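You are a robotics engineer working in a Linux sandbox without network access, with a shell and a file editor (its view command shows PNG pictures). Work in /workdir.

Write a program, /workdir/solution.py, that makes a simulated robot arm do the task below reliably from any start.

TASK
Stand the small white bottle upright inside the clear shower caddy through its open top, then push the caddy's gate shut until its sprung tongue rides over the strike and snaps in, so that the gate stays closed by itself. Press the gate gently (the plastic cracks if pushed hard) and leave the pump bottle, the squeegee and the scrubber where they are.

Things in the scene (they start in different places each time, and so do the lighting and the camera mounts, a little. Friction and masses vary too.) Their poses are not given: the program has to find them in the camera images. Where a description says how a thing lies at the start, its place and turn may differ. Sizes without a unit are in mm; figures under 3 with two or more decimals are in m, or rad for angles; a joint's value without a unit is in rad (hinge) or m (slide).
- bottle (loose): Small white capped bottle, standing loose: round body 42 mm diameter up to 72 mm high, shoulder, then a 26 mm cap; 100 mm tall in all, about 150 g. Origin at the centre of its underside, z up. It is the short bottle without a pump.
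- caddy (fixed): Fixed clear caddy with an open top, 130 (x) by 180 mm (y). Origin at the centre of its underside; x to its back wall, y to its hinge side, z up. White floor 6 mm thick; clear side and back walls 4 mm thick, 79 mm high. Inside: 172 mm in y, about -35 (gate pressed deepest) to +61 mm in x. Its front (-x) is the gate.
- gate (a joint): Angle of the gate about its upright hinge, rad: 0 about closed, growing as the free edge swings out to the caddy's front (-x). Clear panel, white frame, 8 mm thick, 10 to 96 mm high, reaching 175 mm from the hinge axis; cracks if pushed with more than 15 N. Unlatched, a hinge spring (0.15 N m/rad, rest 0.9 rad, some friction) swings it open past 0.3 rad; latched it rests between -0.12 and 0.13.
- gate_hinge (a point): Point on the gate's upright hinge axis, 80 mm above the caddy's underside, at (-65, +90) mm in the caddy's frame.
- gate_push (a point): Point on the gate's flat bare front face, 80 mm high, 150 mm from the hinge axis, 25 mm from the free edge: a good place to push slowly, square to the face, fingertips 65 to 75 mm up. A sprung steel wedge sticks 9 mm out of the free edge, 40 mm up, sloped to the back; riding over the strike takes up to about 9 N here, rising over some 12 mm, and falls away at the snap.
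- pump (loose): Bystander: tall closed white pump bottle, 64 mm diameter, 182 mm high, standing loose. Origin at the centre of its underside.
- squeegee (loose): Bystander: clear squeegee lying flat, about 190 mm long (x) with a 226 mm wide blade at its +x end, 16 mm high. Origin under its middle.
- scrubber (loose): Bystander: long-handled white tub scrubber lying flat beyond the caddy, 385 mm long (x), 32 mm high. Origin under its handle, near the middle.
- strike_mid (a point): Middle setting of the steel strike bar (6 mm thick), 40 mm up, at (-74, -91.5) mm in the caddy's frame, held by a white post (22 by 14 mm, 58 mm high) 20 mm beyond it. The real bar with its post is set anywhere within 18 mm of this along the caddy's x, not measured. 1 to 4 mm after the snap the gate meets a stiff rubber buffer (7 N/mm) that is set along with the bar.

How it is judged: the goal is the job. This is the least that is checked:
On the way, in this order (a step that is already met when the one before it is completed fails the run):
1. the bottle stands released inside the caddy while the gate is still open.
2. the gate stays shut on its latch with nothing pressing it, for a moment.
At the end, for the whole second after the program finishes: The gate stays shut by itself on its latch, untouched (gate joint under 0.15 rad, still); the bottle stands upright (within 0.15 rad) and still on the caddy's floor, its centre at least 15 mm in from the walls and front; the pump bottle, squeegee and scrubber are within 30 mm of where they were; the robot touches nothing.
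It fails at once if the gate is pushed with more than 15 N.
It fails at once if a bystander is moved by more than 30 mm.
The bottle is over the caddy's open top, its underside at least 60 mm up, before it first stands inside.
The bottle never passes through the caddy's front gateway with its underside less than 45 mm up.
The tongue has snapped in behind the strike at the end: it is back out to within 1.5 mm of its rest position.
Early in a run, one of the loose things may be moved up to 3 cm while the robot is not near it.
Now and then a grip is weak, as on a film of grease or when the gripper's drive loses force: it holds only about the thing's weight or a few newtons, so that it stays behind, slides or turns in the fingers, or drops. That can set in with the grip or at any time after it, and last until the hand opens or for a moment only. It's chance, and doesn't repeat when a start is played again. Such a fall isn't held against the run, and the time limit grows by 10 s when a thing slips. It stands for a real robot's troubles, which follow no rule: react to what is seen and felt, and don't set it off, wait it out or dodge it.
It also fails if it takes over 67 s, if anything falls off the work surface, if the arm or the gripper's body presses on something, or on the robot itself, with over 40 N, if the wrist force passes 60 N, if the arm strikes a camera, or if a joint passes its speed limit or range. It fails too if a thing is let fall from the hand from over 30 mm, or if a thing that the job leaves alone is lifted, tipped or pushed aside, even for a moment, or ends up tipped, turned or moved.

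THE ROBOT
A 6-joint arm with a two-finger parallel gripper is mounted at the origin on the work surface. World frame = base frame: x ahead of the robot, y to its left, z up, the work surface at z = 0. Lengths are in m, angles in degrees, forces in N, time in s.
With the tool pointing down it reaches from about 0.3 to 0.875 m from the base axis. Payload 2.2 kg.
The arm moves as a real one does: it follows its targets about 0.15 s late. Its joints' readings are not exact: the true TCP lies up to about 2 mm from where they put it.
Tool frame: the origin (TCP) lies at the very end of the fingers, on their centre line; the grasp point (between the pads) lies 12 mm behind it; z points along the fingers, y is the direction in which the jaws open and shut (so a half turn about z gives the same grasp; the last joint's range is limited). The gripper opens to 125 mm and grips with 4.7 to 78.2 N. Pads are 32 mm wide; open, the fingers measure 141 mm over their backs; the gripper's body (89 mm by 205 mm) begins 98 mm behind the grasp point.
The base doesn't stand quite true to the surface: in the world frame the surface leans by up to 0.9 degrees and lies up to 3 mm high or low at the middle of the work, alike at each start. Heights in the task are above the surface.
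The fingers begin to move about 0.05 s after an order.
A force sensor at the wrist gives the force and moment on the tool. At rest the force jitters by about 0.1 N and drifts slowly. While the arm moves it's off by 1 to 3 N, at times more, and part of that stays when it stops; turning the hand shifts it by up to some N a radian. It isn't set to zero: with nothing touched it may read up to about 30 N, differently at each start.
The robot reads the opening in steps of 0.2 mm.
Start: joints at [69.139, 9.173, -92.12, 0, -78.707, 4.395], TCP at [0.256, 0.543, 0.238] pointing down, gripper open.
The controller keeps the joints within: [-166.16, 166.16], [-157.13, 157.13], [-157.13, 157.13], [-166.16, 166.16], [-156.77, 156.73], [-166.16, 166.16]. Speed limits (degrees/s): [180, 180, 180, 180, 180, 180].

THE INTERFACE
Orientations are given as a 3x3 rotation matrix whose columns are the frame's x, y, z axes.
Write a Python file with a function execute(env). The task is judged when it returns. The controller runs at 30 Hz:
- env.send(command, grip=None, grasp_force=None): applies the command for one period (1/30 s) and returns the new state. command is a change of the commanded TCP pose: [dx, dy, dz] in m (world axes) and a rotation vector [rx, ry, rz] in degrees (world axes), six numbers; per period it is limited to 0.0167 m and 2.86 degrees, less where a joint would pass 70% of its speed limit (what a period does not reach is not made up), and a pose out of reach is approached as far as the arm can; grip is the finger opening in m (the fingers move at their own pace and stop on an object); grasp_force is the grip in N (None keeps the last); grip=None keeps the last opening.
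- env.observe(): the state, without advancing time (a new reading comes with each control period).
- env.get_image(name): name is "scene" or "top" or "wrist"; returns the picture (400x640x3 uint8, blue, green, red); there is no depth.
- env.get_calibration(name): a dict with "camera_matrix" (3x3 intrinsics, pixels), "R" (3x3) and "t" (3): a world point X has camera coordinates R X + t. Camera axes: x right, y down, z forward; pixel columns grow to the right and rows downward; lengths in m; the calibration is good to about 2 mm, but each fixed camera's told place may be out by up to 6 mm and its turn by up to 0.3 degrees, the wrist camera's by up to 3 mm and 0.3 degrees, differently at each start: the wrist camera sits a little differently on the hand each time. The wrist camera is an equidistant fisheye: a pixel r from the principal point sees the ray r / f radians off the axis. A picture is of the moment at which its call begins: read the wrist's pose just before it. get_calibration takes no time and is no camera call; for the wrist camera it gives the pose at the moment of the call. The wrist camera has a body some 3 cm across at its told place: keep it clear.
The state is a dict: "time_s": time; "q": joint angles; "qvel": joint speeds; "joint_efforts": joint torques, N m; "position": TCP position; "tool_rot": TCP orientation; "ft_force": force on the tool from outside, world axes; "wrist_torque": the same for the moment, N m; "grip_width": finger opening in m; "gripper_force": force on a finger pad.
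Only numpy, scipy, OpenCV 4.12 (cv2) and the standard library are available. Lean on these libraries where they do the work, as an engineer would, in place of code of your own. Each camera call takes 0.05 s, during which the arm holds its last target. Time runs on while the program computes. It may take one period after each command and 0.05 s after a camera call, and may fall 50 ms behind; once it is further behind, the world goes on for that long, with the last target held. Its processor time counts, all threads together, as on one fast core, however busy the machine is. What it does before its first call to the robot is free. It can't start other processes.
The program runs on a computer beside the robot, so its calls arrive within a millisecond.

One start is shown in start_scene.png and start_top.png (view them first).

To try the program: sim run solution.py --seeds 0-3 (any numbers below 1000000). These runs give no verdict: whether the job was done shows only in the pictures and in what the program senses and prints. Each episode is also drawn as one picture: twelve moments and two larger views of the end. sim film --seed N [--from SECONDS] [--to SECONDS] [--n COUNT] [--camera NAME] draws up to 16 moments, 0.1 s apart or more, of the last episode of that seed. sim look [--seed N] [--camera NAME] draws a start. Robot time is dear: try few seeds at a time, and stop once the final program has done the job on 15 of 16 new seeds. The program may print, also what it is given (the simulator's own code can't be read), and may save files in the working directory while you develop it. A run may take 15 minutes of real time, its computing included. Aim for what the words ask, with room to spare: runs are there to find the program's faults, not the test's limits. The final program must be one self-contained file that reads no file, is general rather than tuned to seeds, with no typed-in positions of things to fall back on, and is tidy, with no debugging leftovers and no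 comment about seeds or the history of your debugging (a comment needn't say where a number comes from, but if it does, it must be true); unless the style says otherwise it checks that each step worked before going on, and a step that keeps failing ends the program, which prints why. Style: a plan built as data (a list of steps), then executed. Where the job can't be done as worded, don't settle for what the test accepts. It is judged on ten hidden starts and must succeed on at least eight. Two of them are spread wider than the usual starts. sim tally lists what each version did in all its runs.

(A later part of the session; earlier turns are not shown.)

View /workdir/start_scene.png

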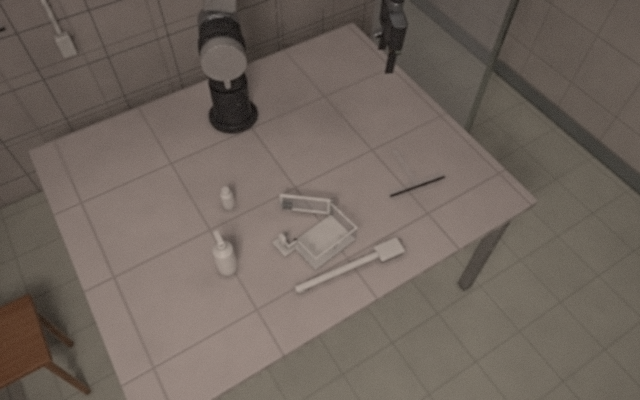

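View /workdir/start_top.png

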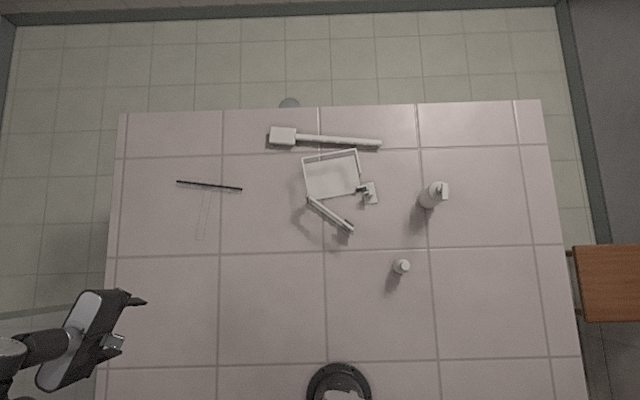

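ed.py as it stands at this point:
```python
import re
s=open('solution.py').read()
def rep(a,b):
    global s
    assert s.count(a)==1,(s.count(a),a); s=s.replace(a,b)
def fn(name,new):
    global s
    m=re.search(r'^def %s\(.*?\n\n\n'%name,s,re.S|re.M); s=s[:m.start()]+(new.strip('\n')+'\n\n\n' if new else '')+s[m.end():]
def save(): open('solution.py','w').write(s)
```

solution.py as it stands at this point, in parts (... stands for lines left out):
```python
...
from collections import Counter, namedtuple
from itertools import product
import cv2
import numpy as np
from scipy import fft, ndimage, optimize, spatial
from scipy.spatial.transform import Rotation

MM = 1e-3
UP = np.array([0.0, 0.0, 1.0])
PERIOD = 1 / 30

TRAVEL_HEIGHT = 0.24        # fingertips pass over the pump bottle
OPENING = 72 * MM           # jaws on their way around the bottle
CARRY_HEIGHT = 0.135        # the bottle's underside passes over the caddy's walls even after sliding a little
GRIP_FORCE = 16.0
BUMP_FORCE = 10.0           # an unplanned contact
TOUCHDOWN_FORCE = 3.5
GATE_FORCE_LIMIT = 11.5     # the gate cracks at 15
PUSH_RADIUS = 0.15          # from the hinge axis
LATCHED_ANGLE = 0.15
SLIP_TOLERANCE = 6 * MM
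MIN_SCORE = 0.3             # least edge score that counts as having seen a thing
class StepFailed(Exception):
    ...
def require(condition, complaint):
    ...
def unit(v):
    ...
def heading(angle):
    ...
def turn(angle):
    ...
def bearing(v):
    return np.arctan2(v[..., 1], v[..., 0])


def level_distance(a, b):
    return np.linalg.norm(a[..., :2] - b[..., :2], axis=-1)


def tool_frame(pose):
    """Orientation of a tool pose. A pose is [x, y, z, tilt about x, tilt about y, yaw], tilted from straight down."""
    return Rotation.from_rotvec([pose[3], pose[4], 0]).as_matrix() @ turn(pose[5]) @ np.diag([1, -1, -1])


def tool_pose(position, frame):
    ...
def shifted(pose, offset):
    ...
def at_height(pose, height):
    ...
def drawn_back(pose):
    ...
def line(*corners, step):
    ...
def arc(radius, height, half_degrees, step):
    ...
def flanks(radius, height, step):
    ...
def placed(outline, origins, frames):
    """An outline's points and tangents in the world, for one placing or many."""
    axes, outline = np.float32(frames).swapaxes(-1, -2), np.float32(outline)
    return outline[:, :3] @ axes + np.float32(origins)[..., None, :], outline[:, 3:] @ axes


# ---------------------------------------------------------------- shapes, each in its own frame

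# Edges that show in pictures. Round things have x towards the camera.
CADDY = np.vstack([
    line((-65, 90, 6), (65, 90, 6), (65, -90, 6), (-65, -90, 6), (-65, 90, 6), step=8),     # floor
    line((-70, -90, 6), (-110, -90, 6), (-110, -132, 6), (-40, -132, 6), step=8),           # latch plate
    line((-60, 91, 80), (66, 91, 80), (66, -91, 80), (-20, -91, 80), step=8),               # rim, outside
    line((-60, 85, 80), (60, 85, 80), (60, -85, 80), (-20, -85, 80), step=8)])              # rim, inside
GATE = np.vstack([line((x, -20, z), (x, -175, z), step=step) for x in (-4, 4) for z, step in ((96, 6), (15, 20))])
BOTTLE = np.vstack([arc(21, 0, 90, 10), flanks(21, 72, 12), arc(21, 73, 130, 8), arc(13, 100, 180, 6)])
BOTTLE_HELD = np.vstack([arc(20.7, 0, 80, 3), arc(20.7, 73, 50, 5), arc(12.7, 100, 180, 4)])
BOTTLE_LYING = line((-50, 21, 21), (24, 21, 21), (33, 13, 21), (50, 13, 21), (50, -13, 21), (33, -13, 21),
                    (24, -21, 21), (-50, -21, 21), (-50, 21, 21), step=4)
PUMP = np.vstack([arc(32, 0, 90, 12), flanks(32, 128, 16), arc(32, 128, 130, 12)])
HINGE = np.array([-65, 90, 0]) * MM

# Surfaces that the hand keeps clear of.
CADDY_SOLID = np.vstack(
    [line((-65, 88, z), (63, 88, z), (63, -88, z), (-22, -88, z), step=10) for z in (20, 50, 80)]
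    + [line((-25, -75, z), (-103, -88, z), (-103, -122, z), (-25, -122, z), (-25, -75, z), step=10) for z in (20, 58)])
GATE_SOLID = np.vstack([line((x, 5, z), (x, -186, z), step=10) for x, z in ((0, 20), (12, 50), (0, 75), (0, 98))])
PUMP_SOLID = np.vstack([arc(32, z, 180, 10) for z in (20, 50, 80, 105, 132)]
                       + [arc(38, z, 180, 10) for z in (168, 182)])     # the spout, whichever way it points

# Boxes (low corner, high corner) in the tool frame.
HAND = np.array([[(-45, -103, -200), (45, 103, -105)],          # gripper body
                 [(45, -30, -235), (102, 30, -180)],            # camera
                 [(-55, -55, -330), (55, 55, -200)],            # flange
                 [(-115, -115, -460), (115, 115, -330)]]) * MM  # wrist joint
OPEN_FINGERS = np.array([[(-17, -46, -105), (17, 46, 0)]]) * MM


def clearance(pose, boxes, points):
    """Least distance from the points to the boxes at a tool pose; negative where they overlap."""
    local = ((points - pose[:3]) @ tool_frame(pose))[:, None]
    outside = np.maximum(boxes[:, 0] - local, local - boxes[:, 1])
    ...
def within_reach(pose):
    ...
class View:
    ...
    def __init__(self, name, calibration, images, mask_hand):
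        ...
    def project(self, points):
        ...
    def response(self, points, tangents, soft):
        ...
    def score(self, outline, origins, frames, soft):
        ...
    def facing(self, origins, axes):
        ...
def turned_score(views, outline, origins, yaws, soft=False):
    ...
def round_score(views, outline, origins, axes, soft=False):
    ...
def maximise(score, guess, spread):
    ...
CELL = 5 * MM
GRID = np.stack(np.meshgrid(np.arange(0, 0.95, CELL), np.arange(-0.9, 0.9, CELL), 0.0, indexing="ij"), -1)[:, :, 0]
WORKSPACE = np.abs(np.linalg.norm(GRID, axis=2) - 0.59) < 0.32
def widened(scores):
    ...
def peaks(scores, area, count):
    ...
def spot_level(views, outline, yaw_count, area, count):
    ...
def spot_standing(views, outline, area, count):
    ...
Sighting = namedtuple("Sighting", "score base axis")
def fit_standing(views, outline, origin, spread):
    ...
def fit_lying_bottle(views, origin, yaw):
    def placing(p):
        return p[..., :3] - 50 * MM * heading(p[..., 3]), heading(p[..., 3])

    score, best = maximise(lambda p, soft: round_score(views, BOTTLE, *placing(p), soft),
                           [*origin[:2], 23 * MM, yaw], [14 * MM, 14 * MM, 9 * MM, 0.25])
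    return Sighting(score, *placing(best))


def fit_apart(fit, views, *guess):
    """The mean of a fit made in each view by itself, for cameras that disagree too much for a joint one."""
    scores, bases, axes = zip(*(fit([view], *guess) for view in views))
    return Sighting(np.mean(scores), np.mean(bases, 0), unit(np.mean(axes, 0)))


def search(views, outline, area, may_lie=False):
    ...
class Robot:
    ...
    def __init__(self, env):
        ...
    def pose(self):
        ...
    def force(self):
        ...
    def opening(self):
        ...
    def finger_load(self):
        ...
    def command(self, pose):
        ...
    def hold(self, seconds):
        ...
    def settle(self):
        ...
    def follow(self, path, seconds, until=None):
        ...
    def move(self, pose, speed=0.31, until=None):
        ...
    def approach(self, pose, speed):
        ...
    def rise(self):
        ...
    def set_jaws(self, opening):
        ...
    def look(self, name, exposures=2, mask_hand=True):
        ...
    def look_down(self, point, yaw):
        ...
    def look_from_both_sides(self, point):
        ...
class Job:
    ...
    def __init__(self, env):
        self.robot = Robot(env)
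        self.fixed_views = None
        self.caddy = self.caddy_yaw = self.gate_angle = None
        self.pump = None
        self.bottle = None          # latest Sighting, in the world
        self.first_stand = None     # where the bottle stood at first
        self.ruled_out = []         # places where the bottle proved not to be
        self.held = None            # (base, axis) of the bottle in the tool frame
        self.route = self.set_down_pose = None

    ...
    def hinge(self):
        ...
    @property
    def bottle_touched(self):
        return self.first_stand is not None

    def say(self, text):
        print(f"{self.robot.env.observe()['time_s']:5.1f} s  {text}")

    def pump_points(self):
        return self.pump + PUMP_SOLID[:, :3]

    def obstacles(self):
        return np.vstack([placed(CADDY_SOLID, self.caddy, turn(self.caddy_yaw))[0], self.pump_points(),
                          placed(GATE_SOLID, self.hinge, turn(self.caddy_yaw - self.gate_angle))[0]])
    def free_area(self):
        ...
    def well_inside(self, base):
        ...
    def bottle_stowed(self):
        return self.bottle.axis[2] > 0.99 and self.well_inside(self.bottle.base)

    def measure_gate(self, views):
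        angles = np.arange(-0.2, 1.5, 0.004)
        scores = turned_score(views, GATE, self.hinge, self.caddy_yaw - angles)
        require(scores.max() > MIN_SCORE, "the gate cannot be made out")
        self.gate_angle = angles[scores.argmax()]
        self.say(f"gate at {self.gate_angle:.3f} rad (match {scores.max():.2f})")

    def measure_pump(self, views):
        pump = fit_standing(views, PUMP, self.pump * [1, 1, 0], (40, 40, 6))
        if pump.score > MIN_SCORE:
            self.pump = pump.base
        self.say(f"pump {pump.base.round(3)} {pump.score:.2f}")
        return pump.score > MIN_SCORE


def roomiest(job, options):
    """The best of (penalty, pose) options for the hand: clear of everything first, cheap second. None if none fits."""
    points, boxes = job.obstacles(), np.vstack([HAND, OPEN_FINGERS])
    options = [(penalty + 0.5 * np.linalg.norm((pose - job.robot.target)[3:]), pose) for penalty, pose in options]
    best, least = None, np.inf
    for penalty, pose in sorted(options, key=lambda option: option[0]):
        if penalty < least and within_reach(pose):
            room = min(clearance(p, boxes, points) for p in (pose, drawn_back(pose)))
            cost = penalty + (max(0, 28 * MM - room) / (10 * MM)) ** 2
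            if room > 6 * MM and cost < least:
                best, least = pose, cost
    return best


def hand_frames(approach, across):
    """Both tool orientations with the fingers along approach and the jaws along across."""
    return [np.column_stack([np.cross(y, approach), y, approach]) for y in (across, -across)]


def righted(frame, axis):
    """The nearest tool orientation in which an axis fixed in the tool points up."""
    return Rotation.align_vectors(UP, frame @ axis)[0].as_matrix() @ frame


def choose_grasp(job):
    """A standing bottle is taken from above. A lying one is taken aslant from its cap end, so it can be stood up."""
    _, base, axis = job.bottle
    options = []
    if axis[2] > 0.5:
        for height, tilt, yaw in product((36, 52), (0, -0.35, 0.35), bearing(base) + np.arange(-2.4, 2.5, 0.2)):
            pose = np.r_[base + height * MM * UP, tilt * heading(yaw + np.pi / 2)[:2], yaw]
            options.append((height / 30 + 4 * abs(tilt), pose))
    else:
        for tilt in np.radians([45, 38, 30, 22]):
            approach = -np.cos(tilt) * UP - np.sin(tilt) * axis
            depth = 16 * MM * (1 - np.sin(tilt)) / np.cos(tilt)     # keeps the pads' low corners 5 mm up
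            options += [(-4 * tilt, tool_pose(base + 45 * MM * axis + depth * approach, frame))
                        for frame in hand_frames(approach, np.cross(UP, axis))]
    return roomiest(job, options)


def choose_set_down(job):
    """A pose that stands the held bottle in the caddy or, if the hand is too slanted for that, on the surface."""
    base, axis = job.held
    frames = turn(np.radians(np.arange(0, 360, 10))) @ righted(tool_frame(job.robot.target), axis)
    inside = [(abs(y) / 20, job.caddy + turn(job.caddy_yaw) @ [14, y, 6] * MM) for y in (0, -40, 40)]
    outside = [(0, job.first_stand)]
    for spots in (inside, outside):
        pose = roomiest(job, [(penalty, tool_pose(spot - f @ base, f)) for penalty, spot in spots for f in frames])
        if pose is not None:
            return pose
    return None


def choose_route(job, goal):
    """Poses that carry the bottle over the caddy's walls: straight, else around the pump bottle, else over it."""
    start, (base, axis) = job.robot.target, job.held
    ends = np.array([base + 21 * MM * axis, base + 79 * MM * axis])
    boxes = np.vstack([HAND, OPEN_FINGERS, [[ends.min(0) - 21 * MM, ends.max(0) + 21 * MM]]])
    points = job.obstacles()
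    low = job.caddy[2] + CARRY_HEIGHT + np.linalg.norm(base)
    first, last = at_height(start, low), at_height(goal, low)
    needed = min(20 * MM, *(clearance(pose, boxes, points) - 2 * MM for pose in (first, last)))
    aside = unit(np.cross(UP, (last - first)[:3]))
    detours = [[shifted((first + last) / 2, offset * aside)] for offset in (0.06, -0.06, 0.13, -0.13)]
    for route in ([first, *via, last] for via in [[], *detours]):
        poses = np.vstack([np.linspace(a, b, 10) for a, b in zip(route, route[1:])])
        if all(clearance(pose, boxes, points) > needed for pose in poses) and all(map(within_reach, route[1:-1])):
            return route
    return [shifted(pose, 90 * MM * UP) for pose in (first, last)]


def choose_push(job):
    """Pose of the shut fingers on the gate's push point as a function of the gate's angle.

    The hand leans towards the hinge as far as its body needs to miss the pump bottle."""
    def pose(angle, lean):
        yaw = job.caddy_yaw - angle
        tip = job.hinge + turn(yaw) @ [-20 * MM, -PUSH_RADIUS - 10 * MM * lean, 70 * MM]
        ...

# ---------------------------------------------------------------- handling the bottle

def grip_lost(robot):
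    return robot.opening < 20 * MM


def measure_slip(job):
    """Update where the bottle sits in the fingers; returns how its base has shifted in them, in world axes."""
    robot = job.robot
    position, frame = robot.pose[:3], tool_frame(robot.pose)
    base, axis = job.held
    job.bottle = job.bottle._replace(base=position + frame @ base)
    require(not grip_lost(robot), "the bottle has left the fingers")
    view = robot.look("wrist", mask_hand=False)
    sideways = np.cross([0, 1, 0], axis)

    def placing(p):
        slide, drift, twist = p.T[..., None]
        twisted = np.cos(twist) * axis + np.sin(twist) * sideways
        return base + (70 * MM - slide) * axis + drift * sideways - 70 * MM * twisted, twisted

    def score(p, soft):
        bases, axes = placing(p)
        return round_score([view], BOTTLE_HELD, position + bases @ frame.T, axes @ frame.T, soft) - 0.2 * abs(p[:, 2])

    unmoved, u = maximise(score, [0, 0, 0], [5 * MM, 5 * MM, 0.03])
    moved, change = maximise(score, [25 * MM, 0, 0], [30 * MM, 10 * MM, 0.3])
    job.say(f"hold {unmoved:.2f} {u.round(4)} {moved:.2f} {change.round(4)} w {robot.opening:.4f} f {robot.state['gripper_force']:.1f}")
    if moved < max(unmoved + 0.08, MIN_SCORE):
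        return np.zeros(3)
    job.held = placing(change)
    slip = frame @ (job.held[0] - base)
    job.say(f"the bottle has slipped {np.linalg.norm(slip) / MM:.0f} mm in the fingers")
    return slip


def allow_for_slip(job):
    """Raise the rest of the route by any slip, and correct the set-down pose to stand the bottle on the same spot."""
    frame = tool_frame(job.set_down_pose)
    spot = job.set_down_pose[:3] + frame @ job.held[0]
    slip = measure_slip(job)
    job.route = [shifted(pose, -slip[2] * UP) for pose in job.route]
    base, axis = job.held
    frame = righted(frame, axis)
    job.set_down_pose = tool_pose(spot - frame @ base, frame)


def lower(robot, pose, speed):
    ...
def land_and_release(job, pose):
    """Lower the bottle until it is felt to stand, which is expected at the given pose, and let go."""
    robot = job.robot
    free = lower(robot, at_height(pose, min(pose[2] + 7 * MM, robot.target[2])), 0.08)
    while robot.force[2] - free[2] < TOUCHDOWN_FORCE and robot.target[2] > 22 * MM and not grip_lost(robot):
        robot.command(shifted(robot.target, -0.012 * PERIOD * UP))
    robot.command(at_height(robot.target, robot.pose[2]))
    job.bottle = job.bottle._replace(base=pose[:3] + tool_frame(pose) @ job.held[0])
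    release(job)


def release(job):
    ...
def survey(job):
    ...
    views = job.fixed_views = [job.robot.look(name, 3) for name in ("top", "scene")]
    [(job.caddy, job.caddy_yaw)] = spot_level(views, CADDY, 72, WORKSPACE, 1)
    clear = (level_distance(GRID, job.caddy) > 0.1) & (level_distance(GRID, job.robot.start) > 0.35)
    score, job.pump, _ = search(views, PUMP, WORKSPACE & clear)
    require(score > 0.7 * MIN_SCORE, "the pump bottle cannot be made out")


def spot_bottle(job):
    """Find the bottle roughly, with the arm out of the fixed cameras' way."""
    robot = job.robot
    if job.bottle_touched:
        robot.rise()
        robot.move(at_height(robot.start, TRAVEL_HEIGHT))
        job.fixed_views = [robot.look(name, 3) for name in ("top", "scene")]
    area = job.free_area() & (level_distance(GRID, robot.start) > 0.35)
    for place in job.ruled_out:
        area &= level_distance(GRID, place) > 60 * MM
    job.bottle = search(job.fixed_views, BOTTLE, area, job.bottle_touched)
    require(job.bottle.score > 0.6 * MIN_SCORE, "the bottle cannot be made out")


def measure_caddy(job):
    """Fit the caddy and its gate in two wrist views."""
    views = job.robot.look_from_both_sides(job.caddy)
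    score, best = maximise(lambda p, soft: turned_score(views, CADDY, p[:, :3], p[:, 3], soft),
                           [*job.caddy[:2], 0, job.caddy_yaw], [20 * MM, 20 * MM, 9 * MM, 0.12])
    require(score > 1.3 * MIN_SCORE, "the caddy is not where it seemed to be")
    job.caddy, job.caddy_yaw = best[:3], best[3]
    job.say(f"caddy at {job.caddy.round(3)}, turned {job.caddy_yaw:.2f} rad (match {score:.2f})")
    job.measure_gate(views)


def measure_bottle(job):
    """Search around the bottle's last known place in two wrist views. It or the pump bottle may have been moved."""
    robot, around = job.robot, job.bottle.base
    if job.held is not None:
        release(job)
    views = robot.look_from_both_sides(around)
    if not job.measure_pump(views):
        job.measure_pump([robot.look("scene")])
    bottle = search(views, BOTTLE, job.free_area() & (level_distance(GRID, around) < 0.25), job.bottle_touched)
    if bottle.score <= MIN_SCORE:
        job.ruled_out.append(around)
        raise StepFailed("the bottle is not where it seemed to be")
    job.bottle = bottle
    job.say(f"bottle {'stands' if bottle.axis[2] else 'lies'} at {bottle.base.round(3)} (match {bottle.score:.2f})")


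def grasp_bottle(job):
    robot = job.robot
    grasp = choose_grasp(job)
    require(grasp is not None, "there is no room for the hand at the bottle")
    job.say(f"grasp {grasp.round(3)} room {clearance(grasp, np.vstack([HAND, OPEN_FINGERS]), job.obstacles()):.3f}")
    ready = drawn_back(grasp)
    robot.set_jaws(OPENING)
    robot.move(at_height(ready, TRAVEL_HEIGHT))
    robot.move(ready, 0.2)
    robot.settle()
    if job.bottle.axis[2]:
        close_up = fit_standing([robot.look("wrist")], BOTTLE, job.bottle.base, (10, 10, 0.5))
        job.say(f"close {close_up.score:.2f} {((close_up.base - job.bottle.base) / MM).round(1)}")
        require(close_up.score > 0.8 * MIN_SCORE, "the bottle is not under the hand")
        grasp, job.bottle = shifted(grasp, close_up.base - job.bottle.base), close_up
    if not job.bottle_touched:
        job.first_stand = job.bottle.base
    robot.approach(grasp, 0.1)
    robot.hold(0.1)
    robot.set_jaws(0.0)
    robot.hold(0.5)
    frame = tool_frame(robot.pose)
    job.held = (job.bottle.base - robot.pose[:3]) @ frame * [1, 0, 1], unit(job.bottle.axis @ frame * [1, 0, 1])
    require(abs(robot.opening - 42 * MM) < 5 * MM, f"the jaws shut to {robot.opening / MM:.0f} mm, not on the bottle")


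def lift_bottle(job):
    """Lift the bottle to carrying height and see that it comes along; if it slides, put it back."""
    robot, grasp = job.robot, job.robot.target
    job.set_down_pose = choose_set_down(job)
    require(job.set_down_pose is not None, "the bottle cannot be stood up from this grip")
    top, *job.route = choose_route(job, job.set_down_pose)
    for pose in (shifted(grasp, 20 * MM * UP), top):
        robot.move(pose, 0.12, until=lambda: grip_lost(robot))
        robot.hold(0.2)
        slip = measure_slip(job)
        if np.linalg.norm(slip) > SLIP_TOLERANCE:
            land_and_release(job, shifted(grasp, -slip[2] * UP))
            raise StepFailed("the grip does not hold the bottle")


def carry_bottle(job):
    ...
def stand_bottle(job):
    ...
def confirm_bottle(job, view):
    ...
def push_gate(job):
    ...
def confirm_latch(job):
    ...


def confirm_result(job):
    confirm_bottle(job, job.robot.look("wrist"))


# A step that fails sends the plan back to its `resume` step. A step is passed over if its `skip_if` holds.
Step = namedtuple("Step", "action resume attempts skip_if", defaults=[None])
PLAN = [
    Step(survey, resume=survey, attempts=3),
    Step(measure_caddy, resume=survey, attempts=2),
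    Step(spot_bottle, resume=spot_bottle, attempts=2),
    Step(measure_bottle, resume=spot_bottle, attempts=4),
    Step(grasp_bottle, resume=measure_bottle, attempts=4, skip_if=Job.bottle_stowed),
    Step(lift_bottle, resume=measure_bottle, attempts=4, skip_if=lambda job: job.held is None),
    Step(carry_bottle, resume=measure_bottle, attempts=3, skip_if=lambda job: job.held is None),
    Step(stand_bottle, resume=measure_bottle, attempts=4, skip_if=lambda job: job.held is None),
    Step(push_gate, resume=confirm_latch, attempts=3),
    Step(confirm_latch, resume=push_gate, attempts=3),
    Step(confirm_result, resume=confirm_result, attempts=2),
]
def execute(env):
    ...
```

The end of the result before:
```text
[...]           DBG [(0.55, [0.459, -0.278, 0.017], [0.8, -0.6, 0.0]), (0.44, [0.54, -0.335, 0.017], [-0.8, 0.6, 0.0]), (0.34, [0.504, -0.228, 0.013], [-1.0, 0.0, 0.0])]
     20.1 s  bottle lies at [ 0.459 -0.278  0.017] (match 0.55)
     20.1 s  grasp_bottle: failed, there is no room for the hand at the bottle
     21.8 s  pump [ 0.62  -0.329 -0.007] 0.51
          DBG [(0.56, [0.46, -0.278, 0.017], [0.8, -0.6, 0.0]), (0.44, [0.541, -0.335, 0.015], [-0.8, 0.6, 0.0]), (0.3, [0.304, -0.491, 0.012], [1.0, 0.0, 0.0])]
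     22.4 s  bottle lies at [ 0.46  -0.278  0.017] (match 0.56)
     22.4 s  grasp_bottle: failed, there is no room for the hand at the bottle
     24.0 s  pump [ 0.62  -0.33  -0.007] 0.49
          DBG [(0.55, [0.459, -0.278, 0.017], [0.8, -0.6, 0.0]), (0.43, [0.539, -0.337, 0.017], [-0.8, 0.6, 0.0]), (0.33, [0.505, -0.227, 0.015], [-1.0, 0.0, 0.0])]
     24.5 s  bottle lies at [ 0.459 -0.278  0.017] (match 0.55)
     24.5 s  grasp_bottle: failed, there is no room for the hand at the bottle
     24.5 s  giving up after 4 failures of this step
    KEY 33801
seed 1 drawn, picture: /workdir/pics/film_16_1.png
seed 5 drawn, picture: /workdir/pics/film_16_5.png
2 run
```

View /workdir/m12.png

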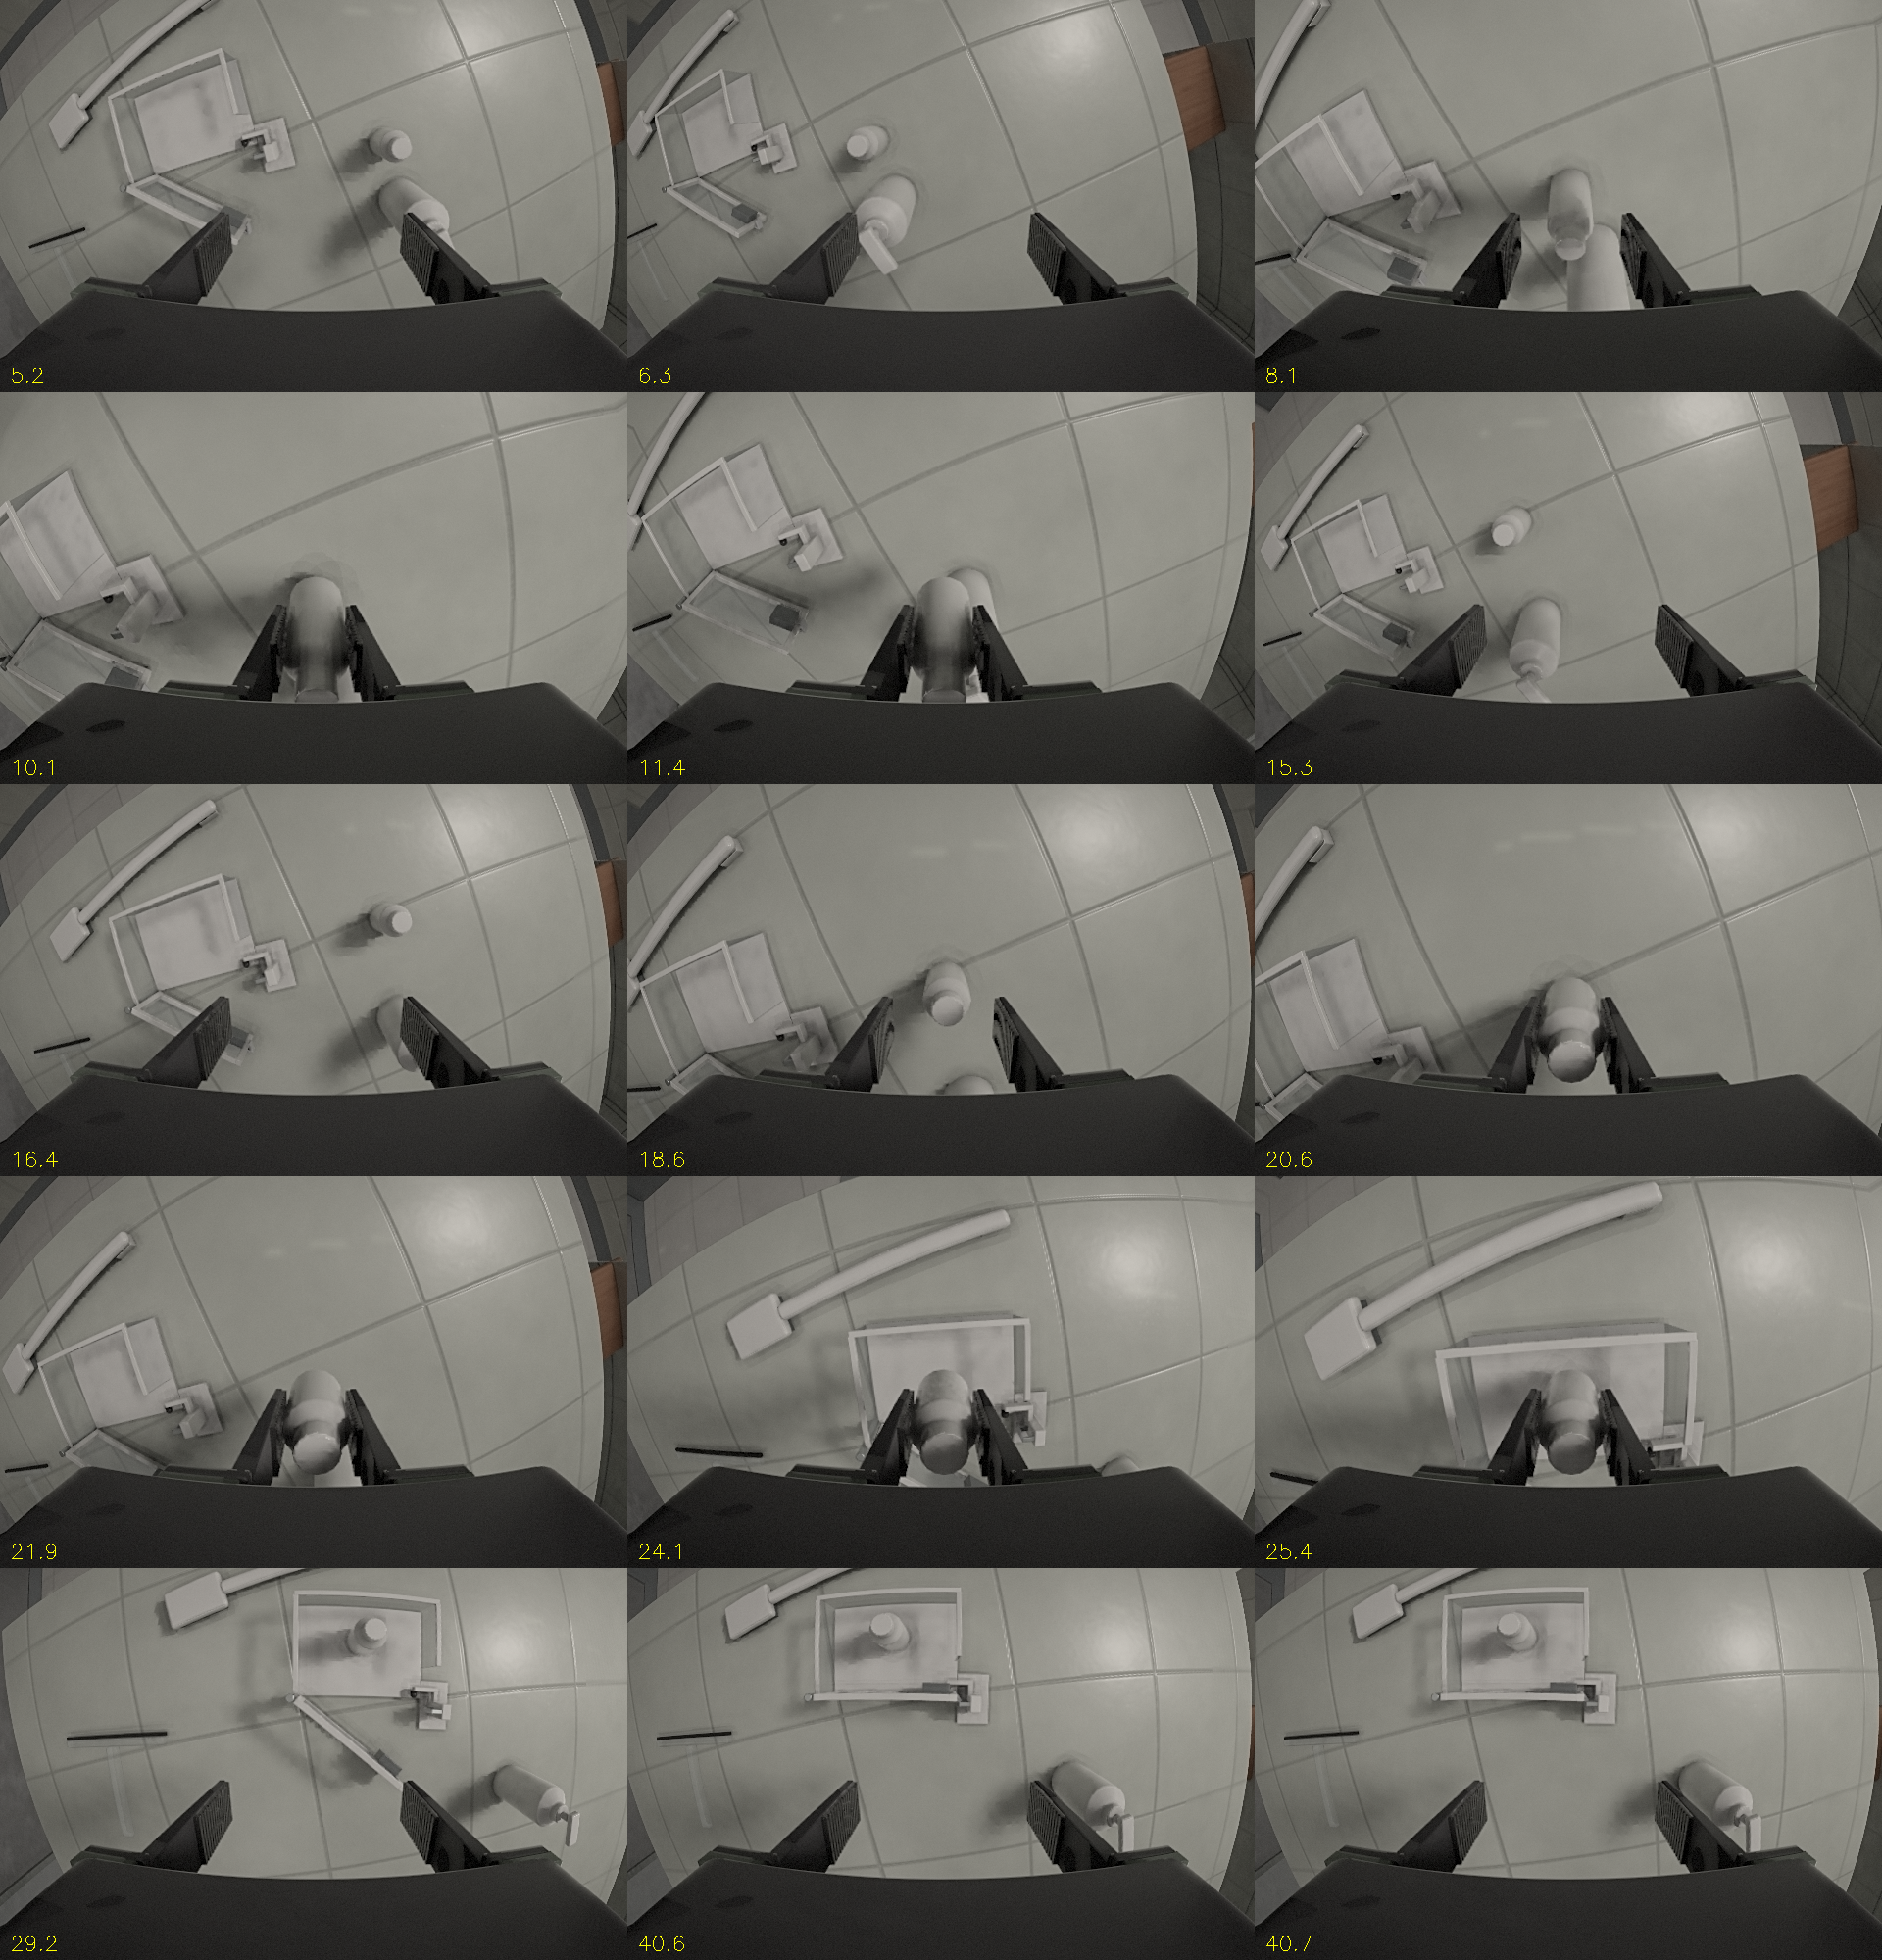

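```bash
cd /workdir; cp data/r1.pkl data/r1t.pkl; cp data/r5.pkl data/r5t.pkl; cat > e4.py <<'E'
from ed import *
rep("OPENING = 72 * MM ","OPENING = 62 * MM ")
rep("(-17, -46, -105), (17, 46, 0)","(-17, -40, -105), (17, 40, 0)")
rep("arc(32, z, 180, 10)","arc(36, z, 180, 10)");rep("arc(38, z, 180, 10)","arc(42, z, 180, 10)")
rep("# Surfaces that the hand keeps clear of.","# Surfaces that the hand keeps clear of. The pump bottle, which must not be brushed, is 4 mm oversize.")
fn("roomiest",'''
def roomiest(job, options):
    """The best of (penalty, pose) options for the hand: clear of everything first, cheap second. None if none fits."""
    points, boxes = job.obstacles(), np.vstack([HAND, OPEN_FINGERS])
    options = [(penalty + 0.5 * np.linalg.norm((pose - job.robot.target)[3:]), pose) for penalty, pose in options]
    best, least = None, np.inf
    for penalty, pose in sorted(options, key=lambda option: option[0]):
        if penalty < least and within_reach(pose):
            room = min(clearance(p, boxes, points) for p in (pose, drawn_back(pose)))
            cost = penalty + (max(0, 24 * MM - room) / (10 * MM)) ** 2
            if room > 4 * MM and cost < least:
                best, least = pose, cost
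    return best
''')
fn("hand_frames","")
fn("choose_grasp",'''
def standing_grasps(base):
    """Options for taking a standing bottle from above, best of all deep and straight."""
    return [(height / 30 + 4 * abs(tilt), np.r_[base + height * MM * UP, tilt * heading(yaw + np.pi / 2)[:2], yaw])
            for height, tilt, yaw in product((36, 52), (0, -0.35, 0.35), bearing(base) + np.arange(-2.4, 2.5, 0.2))]


def lying_grasps(base, axis, slants=(45, 37, 25, 0, -25), holds=(45, 56, 30, 18)):
    """Options for taking a lying bottle. The more the hand slants over its cap, the easier it is to stand it up."""
    options = []
    for slant, hold, side in product(np.radians(slants), holds, (1, -1)):
        fingers, jaws = -np.cos(slant) * UP - np.sin(slant) * axis, side * np.cross(UP, axis)
        depth = 16 * MM * (1 - abs(np.sin(slant))) / np.cos(slant)      # keeps the pads' low corners 5 mm up
        frame = np.column_stack([np.cross(jaws, fingers), jaws, fingers])
        options.append((abs(hold - 45) / 10 - 6 * slant, tool_pose(base + hold * MM * axis + depth * fingers, frame)))
    return options
''')
fn("choose_set_down",'''
def choose_set_down(job):
    """A pose that stands the held bottle in the caddy or, failing that, puts it where a better grip can be had."""
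    base, axis = job.held
    frame = tool_frame(job.robot.target)
    turns = turn(np.radians(np.arange(0, 360, 10)))
    points = job.obstacles()
    nearby = job.first_stand + np.vstack([0 * UP, 0.1 * heading(np.arange(8) * np.pi / 4)])
    clearings = [spot for spot in nearby
                 if level_distance(points, spot).min() > 70 * MM and 0.38 < np.linalg.norm(spot) < 0.68]

    def stood_inside():
        for y, upright in product((0, -25, 25, -45, 45), turns @ righted(frame, axis)):
            spot = job.caddy + turn(job.caddy_yaw) @ [14, y, 6] * MM
            yield abs(y) / 30, tool_pose(spot - upright @ base, upright)

    def stood_outside():
        for spot, upright in product(clearings, turns[::2] @ righted(frame, axis)):
            yield 0, tool_pose(spot - upright @ base, upright)

    def laid_outside():
        for spot, lying in product(clearings, turns[::4] @ frame):
            laid_axis = lying @ axis
            laid_base = spot - 50 * MM * laid_axis + 21 * MM * UP
            if roomiest(job, lying_grasps(laid_base, laid_axis, [52], [45])) is not None:
                yield 0, tool_pose(laid_base - lying @ base, lying)

    for options in (stood_inside, stood_outside, laid_outside):
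        pose = roomiest(job, options())
        if pose is not None:
            return pose
    raise StepFailed("there is nowhere to put the bottle from this grip")
''')
rep('''    require(job.set_down_pose is not None, "the bottle cannot be stood up from this grip")\n''','')
rep('''    robot = job.robot
    grasp = choose_grasp(job)
''','''    robot, (_, base, axis) = job.robot, job.bottle
    grasp = roomiest(job, standing_grasps(base) if stands(axis) else lying_grasps(base, axis))
''')
rep("    if job.bottle.axis[2]:\n","    if stands(axis):\n")
rep("'stands' if bottle.axis[2]","'stands' if stands(bottle.axis)")
rep("self.bottle.axis[2] > 0.99","stands(self.bottle.axis)")
rep("def tool_frame(",'''def stands(axis):
    return axis[2] > 0.7


def tool_frame(''')
rep("    frame = righted(frame, axis)\n    job.set","    if stands(frame @ axis):\n        frame = righted(frame, axis)\n    job.set")
rep("""    while robot.force[2] - free[2] < TOUCHDOWN_FORCE and robot.target[2] > 22 * MM and""","""    lowest = min(22 * MM, pose[2] - 6 * MM)     # in a weak grip the bottle gives way, and the landing is not felt
    while robot.force[2] - free[2] < TOUCHDOWN_FORCE and robot.target[2] > lowest and""")
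# in-hand fit: sideways camera offset as a free parameter
fn("measure_slip",'''
def measure_slip(job):
    """Update where the bottle sits in the fingers; returns how its base has shifted in them, in world axes."""
    robot, base = job.robot, job.held[0]
    frame = tool_frame(robot.pose)
    job.bottle = job.bottle._replace(base=robot.pose[:3] + frame @ base)
    require(not grip_lost(robot), "the bottle has left the fingers")
    job.held = fit_held_bottle(robot.look("wrist", mask_hand=False), robot.pose, *job.held)
    slip = frame @ (job.held[0] - base)
    if slip.any():
        job.say(f"the bottle has slipped {np.linalg.norm(slip) / MM:.0f} mm in the fingers")
    return slip
''')
rep("def fit_apart(",'''def fit_held_bottle(view, pose, base, axis):
    """Base and axis of the held bottle in the tool frame: the given ones, unless others fit clearly better."""
    frame, jaws = tool_frame(pose), np.array([0.0, 1.0, 0.0])
    sideways = np.cross(jaws, axis)

    def placing(p):
        slide, drift, twist, _ = p.T[..., None]
        twisted = np.cos(twist) * axis + np.sin(twist) * sideways
        return base + (70 * MM - slide) * axis + drift * sideways - 70 * MM * twisted, twisted

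    def score(p, soft):
        bases, axes = placing(p)
        bases = bases + p[:, 3:] * jaws     # takes up the error of the camera's mounting
        return round_score([view], BOTTLE_HELD, pose[:3] + bases @ frame.T, axes @ frame.T, soft) - 0.2 * abs(p[:, 2])

    unmoved, u = maximise(score, [0, 0, 0, 0], [6 * MM, 5 * MM, 0.03, 4 * MM])
    moved, change = maximise(score, [25 * MM, 0, 0, 0], [30 * MM, 8 * MM, 0.3, 4 * MM])
    print(f"      DBG hold {unmoved:.2f} {u.round(4)} {moved:.2f} {change.round(4)}")
    return placing(change) if moved > max(unmoved + 0.1, MIN_SCORE) else (base, axis)


def fit_apart(''')
# pump gets its own step
import ed,re
a=ed.s.index("\n    def measure_pump");b=ed.s.index("\n\ndef roomiest");ed.s=ed.s[:a]+ed.s[b:]
fn("survey",'''
def spot_caddy(job):
    """Find the caddy roughly."""
    job.survey()
    [(job.caddy, job.caddy_yaw)] = spot_level(job.fixed_views, CADDY, 72, job.unsearched("caddy"), 1)


def measure_caddy(job):
    """Fit the caddy and its gate in two wrist views."""
    views = job.robot.look_from_both_sides(job.caddy)
    score, best = maximise(lambda p, soft: turned_score(views, CADDY, p[:, :3], p[:, 3], soft),
                           [*job.caddy[:2], 0, job.caddy_yaw], [20 * MM, 20 * MM, 9 * MM, 0.12])
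    job.accept("caddy", job.caddy, best[:3], score, 1.4 * MIN_SCORE)
    job.caddy, job.caddy_yaw = best[:3], best[3]
    job.measure_gate(views)


def spot_pump(job):
    """Find the pump bottle roughly."""
    area = job.unsearched("pump bottle") & (level_distance(GRID, job.caddy) > 0.1)
    job.pump = search(job.fixed_views, PUMP, area).base


def measure_pump(job):
    """Fit the pump bottle, which may have been moved since it was spotted, in two wrist views."""
    pump = fit_standing(job.robot.look_from_both_sides(job.pump), PUMP, job.pump * [1, 1, 0], (42, 42, 8))
    job.accept("pump bottle", job.pump, pump.base, pump.score, MIN_SCORE)
    job.pump = pump.base
''')
a=ed.s.index("def spot_bottle");b=ed.s.index("def grasp_bottle");ed.s=ed.s[:a]+'''def spot_bottle(job):
    """Find the bottle roughly. Once it has been handled, the fixed cameras have to look afresh."""
    if job.bottle_touched:
        job.survey()
    job.bottle = search(job.fixed_views, BOTTLE, job.unsearched("bottle") & job.free_area(), job.bottle_touched)


def measure_bottle(job):
    """Search around the bottle's last known place in two wrist views."""
    if job.held is not None:
        release(job)
    around = job.bottle.base
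    views = job.robot.look_from_both_sides(around)
    pump = fit_standing(views, PUMP, job.pump, (35, 35, 2))
    if pump.score > 1.3 * MIN_SCORE:
        job.pump = pump.base
    bottle = search(views, BOTTLE, job.free_area() & (level_distance(GRID, around) < 0.25), job.bottle_touched)
    job.accept("bottle", around, bottle.base, bottle.score, MIN_SCORE)
    job.bottle = bottle


'''+ed.s[b:]
rep('''        self.ruled_out = []         # places where the bottle proved not to be
''','''        self.ruled_out = []         # (thing, place where it proved not to be)
''')
rep('''    def pump_points(self)''','''    def survey(self):
        """Take the fixed cameras' views, with the arm where it started, out of their way."""
        robot = self.robot
        if level_distance(robot.target, robot.start) > 0.05:
            robot.rise()
            robot.move(at_height(robot.start, TRAVEL_HEIGHT))
        self.fixed_views = [robot.look(name, 3) for name in ("top", "scene")]

    def unsearched(self, thing):
        """The cells of GRID that the parked arm does not hide and where the thing has not been ruled out."""
        area = WORKSPACE & (np.abs(bearing(GRID) - bearing(self.robot.start)) > 0.5)
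        for name, place in self.ruled_out:
            if name == thing:
                area &= level_distance(GRID, place) > 50 * MM
        return area

    def accept(self, thing, expected, found, score, least):
        """Report a good enough sighting, or else rule out the place where the thing was expected."""
        if score < least:
            self.ruled_out.append((thing, expected))
            raise StepFailed(f"the {thing} is not where it seemed to be (match {score:.2f})")
        self.say(f"{thing} at {found.round(3)} (match {score:.2f})")

    def pump_points(self)''')
rep('''    Step(survey, resume=survey, attempts=3),
    Step(measure_caddy, resume=survey, attempts=2),
    Step(spot_bottle, resume=spot_bottle, attempts=2),
''','''    Step(spot_caddy),
    Step(measure_caddy, resume=spot_caddy, attempts=3),
    Step(spot_pump),
    Step(measure_pump, resume=spot_pump, attempts=4),
    Step(spot_bottle),
''')
rep("defaults=[None]","defaults=[None, 1, None]")
rep('''    return Sighting(score, *placing(best))''','''    return Sighting(score - 0.1, *placing(best))    # tile joints and other straight edges flatter this outline''')
save()
E
python3 e4.py; cat > t7.py <<'E'
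import pickle,time,warnings
from solution import *
np.set_printoptions(precision=4,suppress=True)
for f in ('r1t','r9','r12t','r6'):
    v,log,j=pickle.load(open(f'data/{f}.pkl','rb'));print(f)
    g=[s for _,s in log if s['gripper_force']>10][3];R=g['tool_rot'];held=(j['first']-g['position'])@R*[1,0,1],unit(UP@R*[1,0,1])
    for n,c,im,s in [x for x in v if x[3]['gripper_force']>10][:2]:
        V=View(n,c,im,False);P=tool_pose(s['position'],s['tool_rot'])
        for d in (0,.015,.035): fit_held_bottle(V,P,held[0]+d*held[1],held[1])
class E:
    def observe(s): return dict(position=np.array([.55,-.1,.24]),tool_rot=np.diag([1.,-1,-1]),time_s=0)
rng=np.random.default_rng(0);C=Counter();T=[]
for k in range(150):
    j=Job(E());j.caddy=np.array([rng.uniform(.58,.73),rng.uniform(-.05,.16),0]);j.caddy_yaw=rng.uniform(-.3,.3);j.gate_angle=rng.uniform(.7,1.1)
    while 1:
        j.pump,j.first_stand=[np.array([rng.uniform(.38,.68),rng.uniform(-.37,-.17),0]) for _ in 'ab']
        if level_distance(j.pump,j.first_stand)>.075 and level_distance(j.pump,j.caddy)>.2 and level_distance(j.obstacles(),j.first_stand).min()>.025: break
    for where in ('stand','out','in'):
        j.robot.target=j.robot.start
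        while where!='stand':
            a=heading(np.float64(rng.uniform(0,6.28)))
            c=j.caddy+turn(j.caddy_yaw)@[rng.uniform(-.05,.05),rng.uniform(-.07,.07),.027] if where=='in' else j.first_stand+(j.caddy-j.first_stand)*rng.uniform(0,.6)+[*rng.normal(0,.05,2),.021]
            if min(level_distance(j.obstacles(),c+d*a).min() for d in(-.03,0,.03))>.023 and level_distance(c,j.pump)>.05: break
        b=c-.05*a if where!='stand' else j.first_stand
        if where=='stand': a=UP
        g=roomiest(j,standing_grasps(b) if where=='stand' else lying_grasps(b,a))
        if g is None: C[where,'nograsp']+=1;continue
        F=tool_frame(g);j.held=(b-g[:3])@F,a@F;j.robot.target=g;t=time.process_time()
        try: p=choose_set_down(j)
        except StepFailed: C[where,'noput']+=1;continue
        r=choose_route(j,p);T.append(time.process_time()-t)
        ok=all(within_reach(q) for x,y in zip(r,r[1:]) for q in np.linspace(x,y,6)) and all(within_reach(at_height(drawn_back(q),.24)) for q in(g,p))
        C[where,'inside' if level_distance(p,j.caddy)<.08 else 'stood' if stands(tool_frame(p)@j.held[1]) else 'laid','high' if r[0][2]>.24 else 'low',ok]+=1
for k in sorted(C,key=str): print(k,C[k])
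print(max(T))
E
python3 t7.py
```

```text
r1t
      DBG hold 0.41 [ 0.0057  0.0023  0.0071 -0.0013] 0.43 [ 0.0067  0.001   0.089  -0.0013]
      DBG hold 0.34 [ 0.0062 -0.0051 -0.036  -0.0041] 0.38 [ 0.0209  0.0021  0.0042 -0.0014]
      DBG hold 0.20 [-0.0075  0.0038 -0.003  -0.0017] 0.42 [ 0.041   0.0008  0.0929 -0.0014]
      DBG hold 0.56 [ 0.0037  0.0008  0.0009 -0.0026] 0.55 [ 0.0034  0.0007 -0.0004 -0.0025]
      DBG hold 0.47 [ 0.0075 -0.0038 -0.0321 -0.0015] 0.56 [ 0.0181  0.0006 -0.0002 -0.0026]
      DBG hold 0.21 [-0.0046  0.0061 -0.0184 -0.0026] 0.55 [ 0.0415  0.0027  0.0226 -0.0013]
r9
      DBG hold 0.52 [0.0069 0.005  0.0122 0.0007] 0.52 [0.0073 0.0053 0.0134 0.0008]
      DBG hold 0.35 [ 0.0074 -0.002  -0.0275  0.0018] 0.52 [0.0236 0.0057 0.0165 0.0006]
      DBG hold 0.20 [-0.007   0.0026  0.0098  0.004 ] 0.52 [0.0424 0.0053 0.0142 0.0007]
      DBG hold 0.52 [0.0037 0.0013 0.0318 0.0016] 0.52 [0.0028 0.0009 0.0293 0.0016]
      DBG hold 0.34 [ 0.0073 -0.0031  0.0033  0.0016] 0.52 [0.0182 0.0011 0.0249 0.0017]
      DBG hold 0.19 [-0.0059  0.0046  0.0061  0.0038] 0.52 [0.0376 0.0009 0.03   0.0016]
r12t
      DBG hold 0.40 [ 0.0051  0.0062  0.0274 -0.0008] 0.41 [ 0.0081  0.0095  0.052  -0.001 ]
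      DBG hold 0.37 [ 0.0025 -0.0047  0.0233 -0.0011] 0.41 [ 0.0227  0.0093  0.0539 -0.0012]
      DBG hold 0.15 [-0.0046  0.0013  0.0348  0.0001] 0.41 [ 0.0431  0.0097  0.0498 -0.0011]
      DBG hold 0.38 [ 0.0036  0.0049  0.0181 -0.0007] 0.38 [ 0.0044  0.0059  0.0272 -0.0007]
      DBG hold 0.37 [ 0.0022 -0.0052  0.0194 -0.0017] 0.35 [ 0.0012 -0.0089 -0.0309 -0.0006]
      DBG hold 0.13 [-0.0065 -0.0001  0.0302 -0.0014] 0.37 [ 0.0397  0.0062  0.0326 -0.0007]
r6
      DBG hold 0.49 [-0.0004  0.0005 -0.0011  0.001 ] 0.49 [-0.0023 -0.0005 -0.0064  0.001 ]
      DBG hold 0.41 [ 0.0075 -0.0026 -0.0189  0.0009] 0.47 [ 0.0115 -0.0029  0.0581  0.0007]
      DBG hold 0.20 [-0.005   0.0059 -0.002  -0.0002] 0.49 [ 0.034   0.0002 -0.0007  0.001 ]
      DBG hold 0.62 [-0.002  -0.0009 -0.0056  0.0001] 0.63 [-0.0058 -0.0027 -0.0206  0.0005]
      DBG hold 0.62 [ 0.0075 -0.0034 -0.0334  0.0006] 0.63 [ 0.0097 -0.0023 -0.0232  0.0006]
      DBG hold 0.29 [ 0.0018 -0.0054  0.0372  0.0012] 0.63 [ 0.03   -0.0023 -0.0207  0.0006]
('in', 'inside', 'low', False) 1
('in', 'inside', 'low', True) 1
('in', 'laid', 'high', True) 3
('in', 'laid', 'low', True) 84
('in', 'nograsp') 22
('in', 'noput') 8
('in', 'stood', 'high', False) 3
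('in', 'stood', 'high', True) 2
('in', 'stood', 'low', False) 8
('in', 'stood', 'low', True) 18
('out', 'inside', 'high', True) 5
('out', 'inside', 'low', False) 9
('out', 'inside', 'low', True) 52
('out', 'laid', 'high', True) 1
('out', 'laid', 'low', False) 1
('out', 'laid', 'low', True) 54
('out', 'nograsp') 9
('out', 'noput') 6
('out', 'stood', 'low', False) 9
('out', 'stood', 'low', True) 4
('stand', 'inside', 'high', False) 2
('stand', 'inside', 'high', True) 14
('stand', 'inside', 'low', False) 2
('stand', 'inside', 'low', True) 132
0.2056231430000004
```

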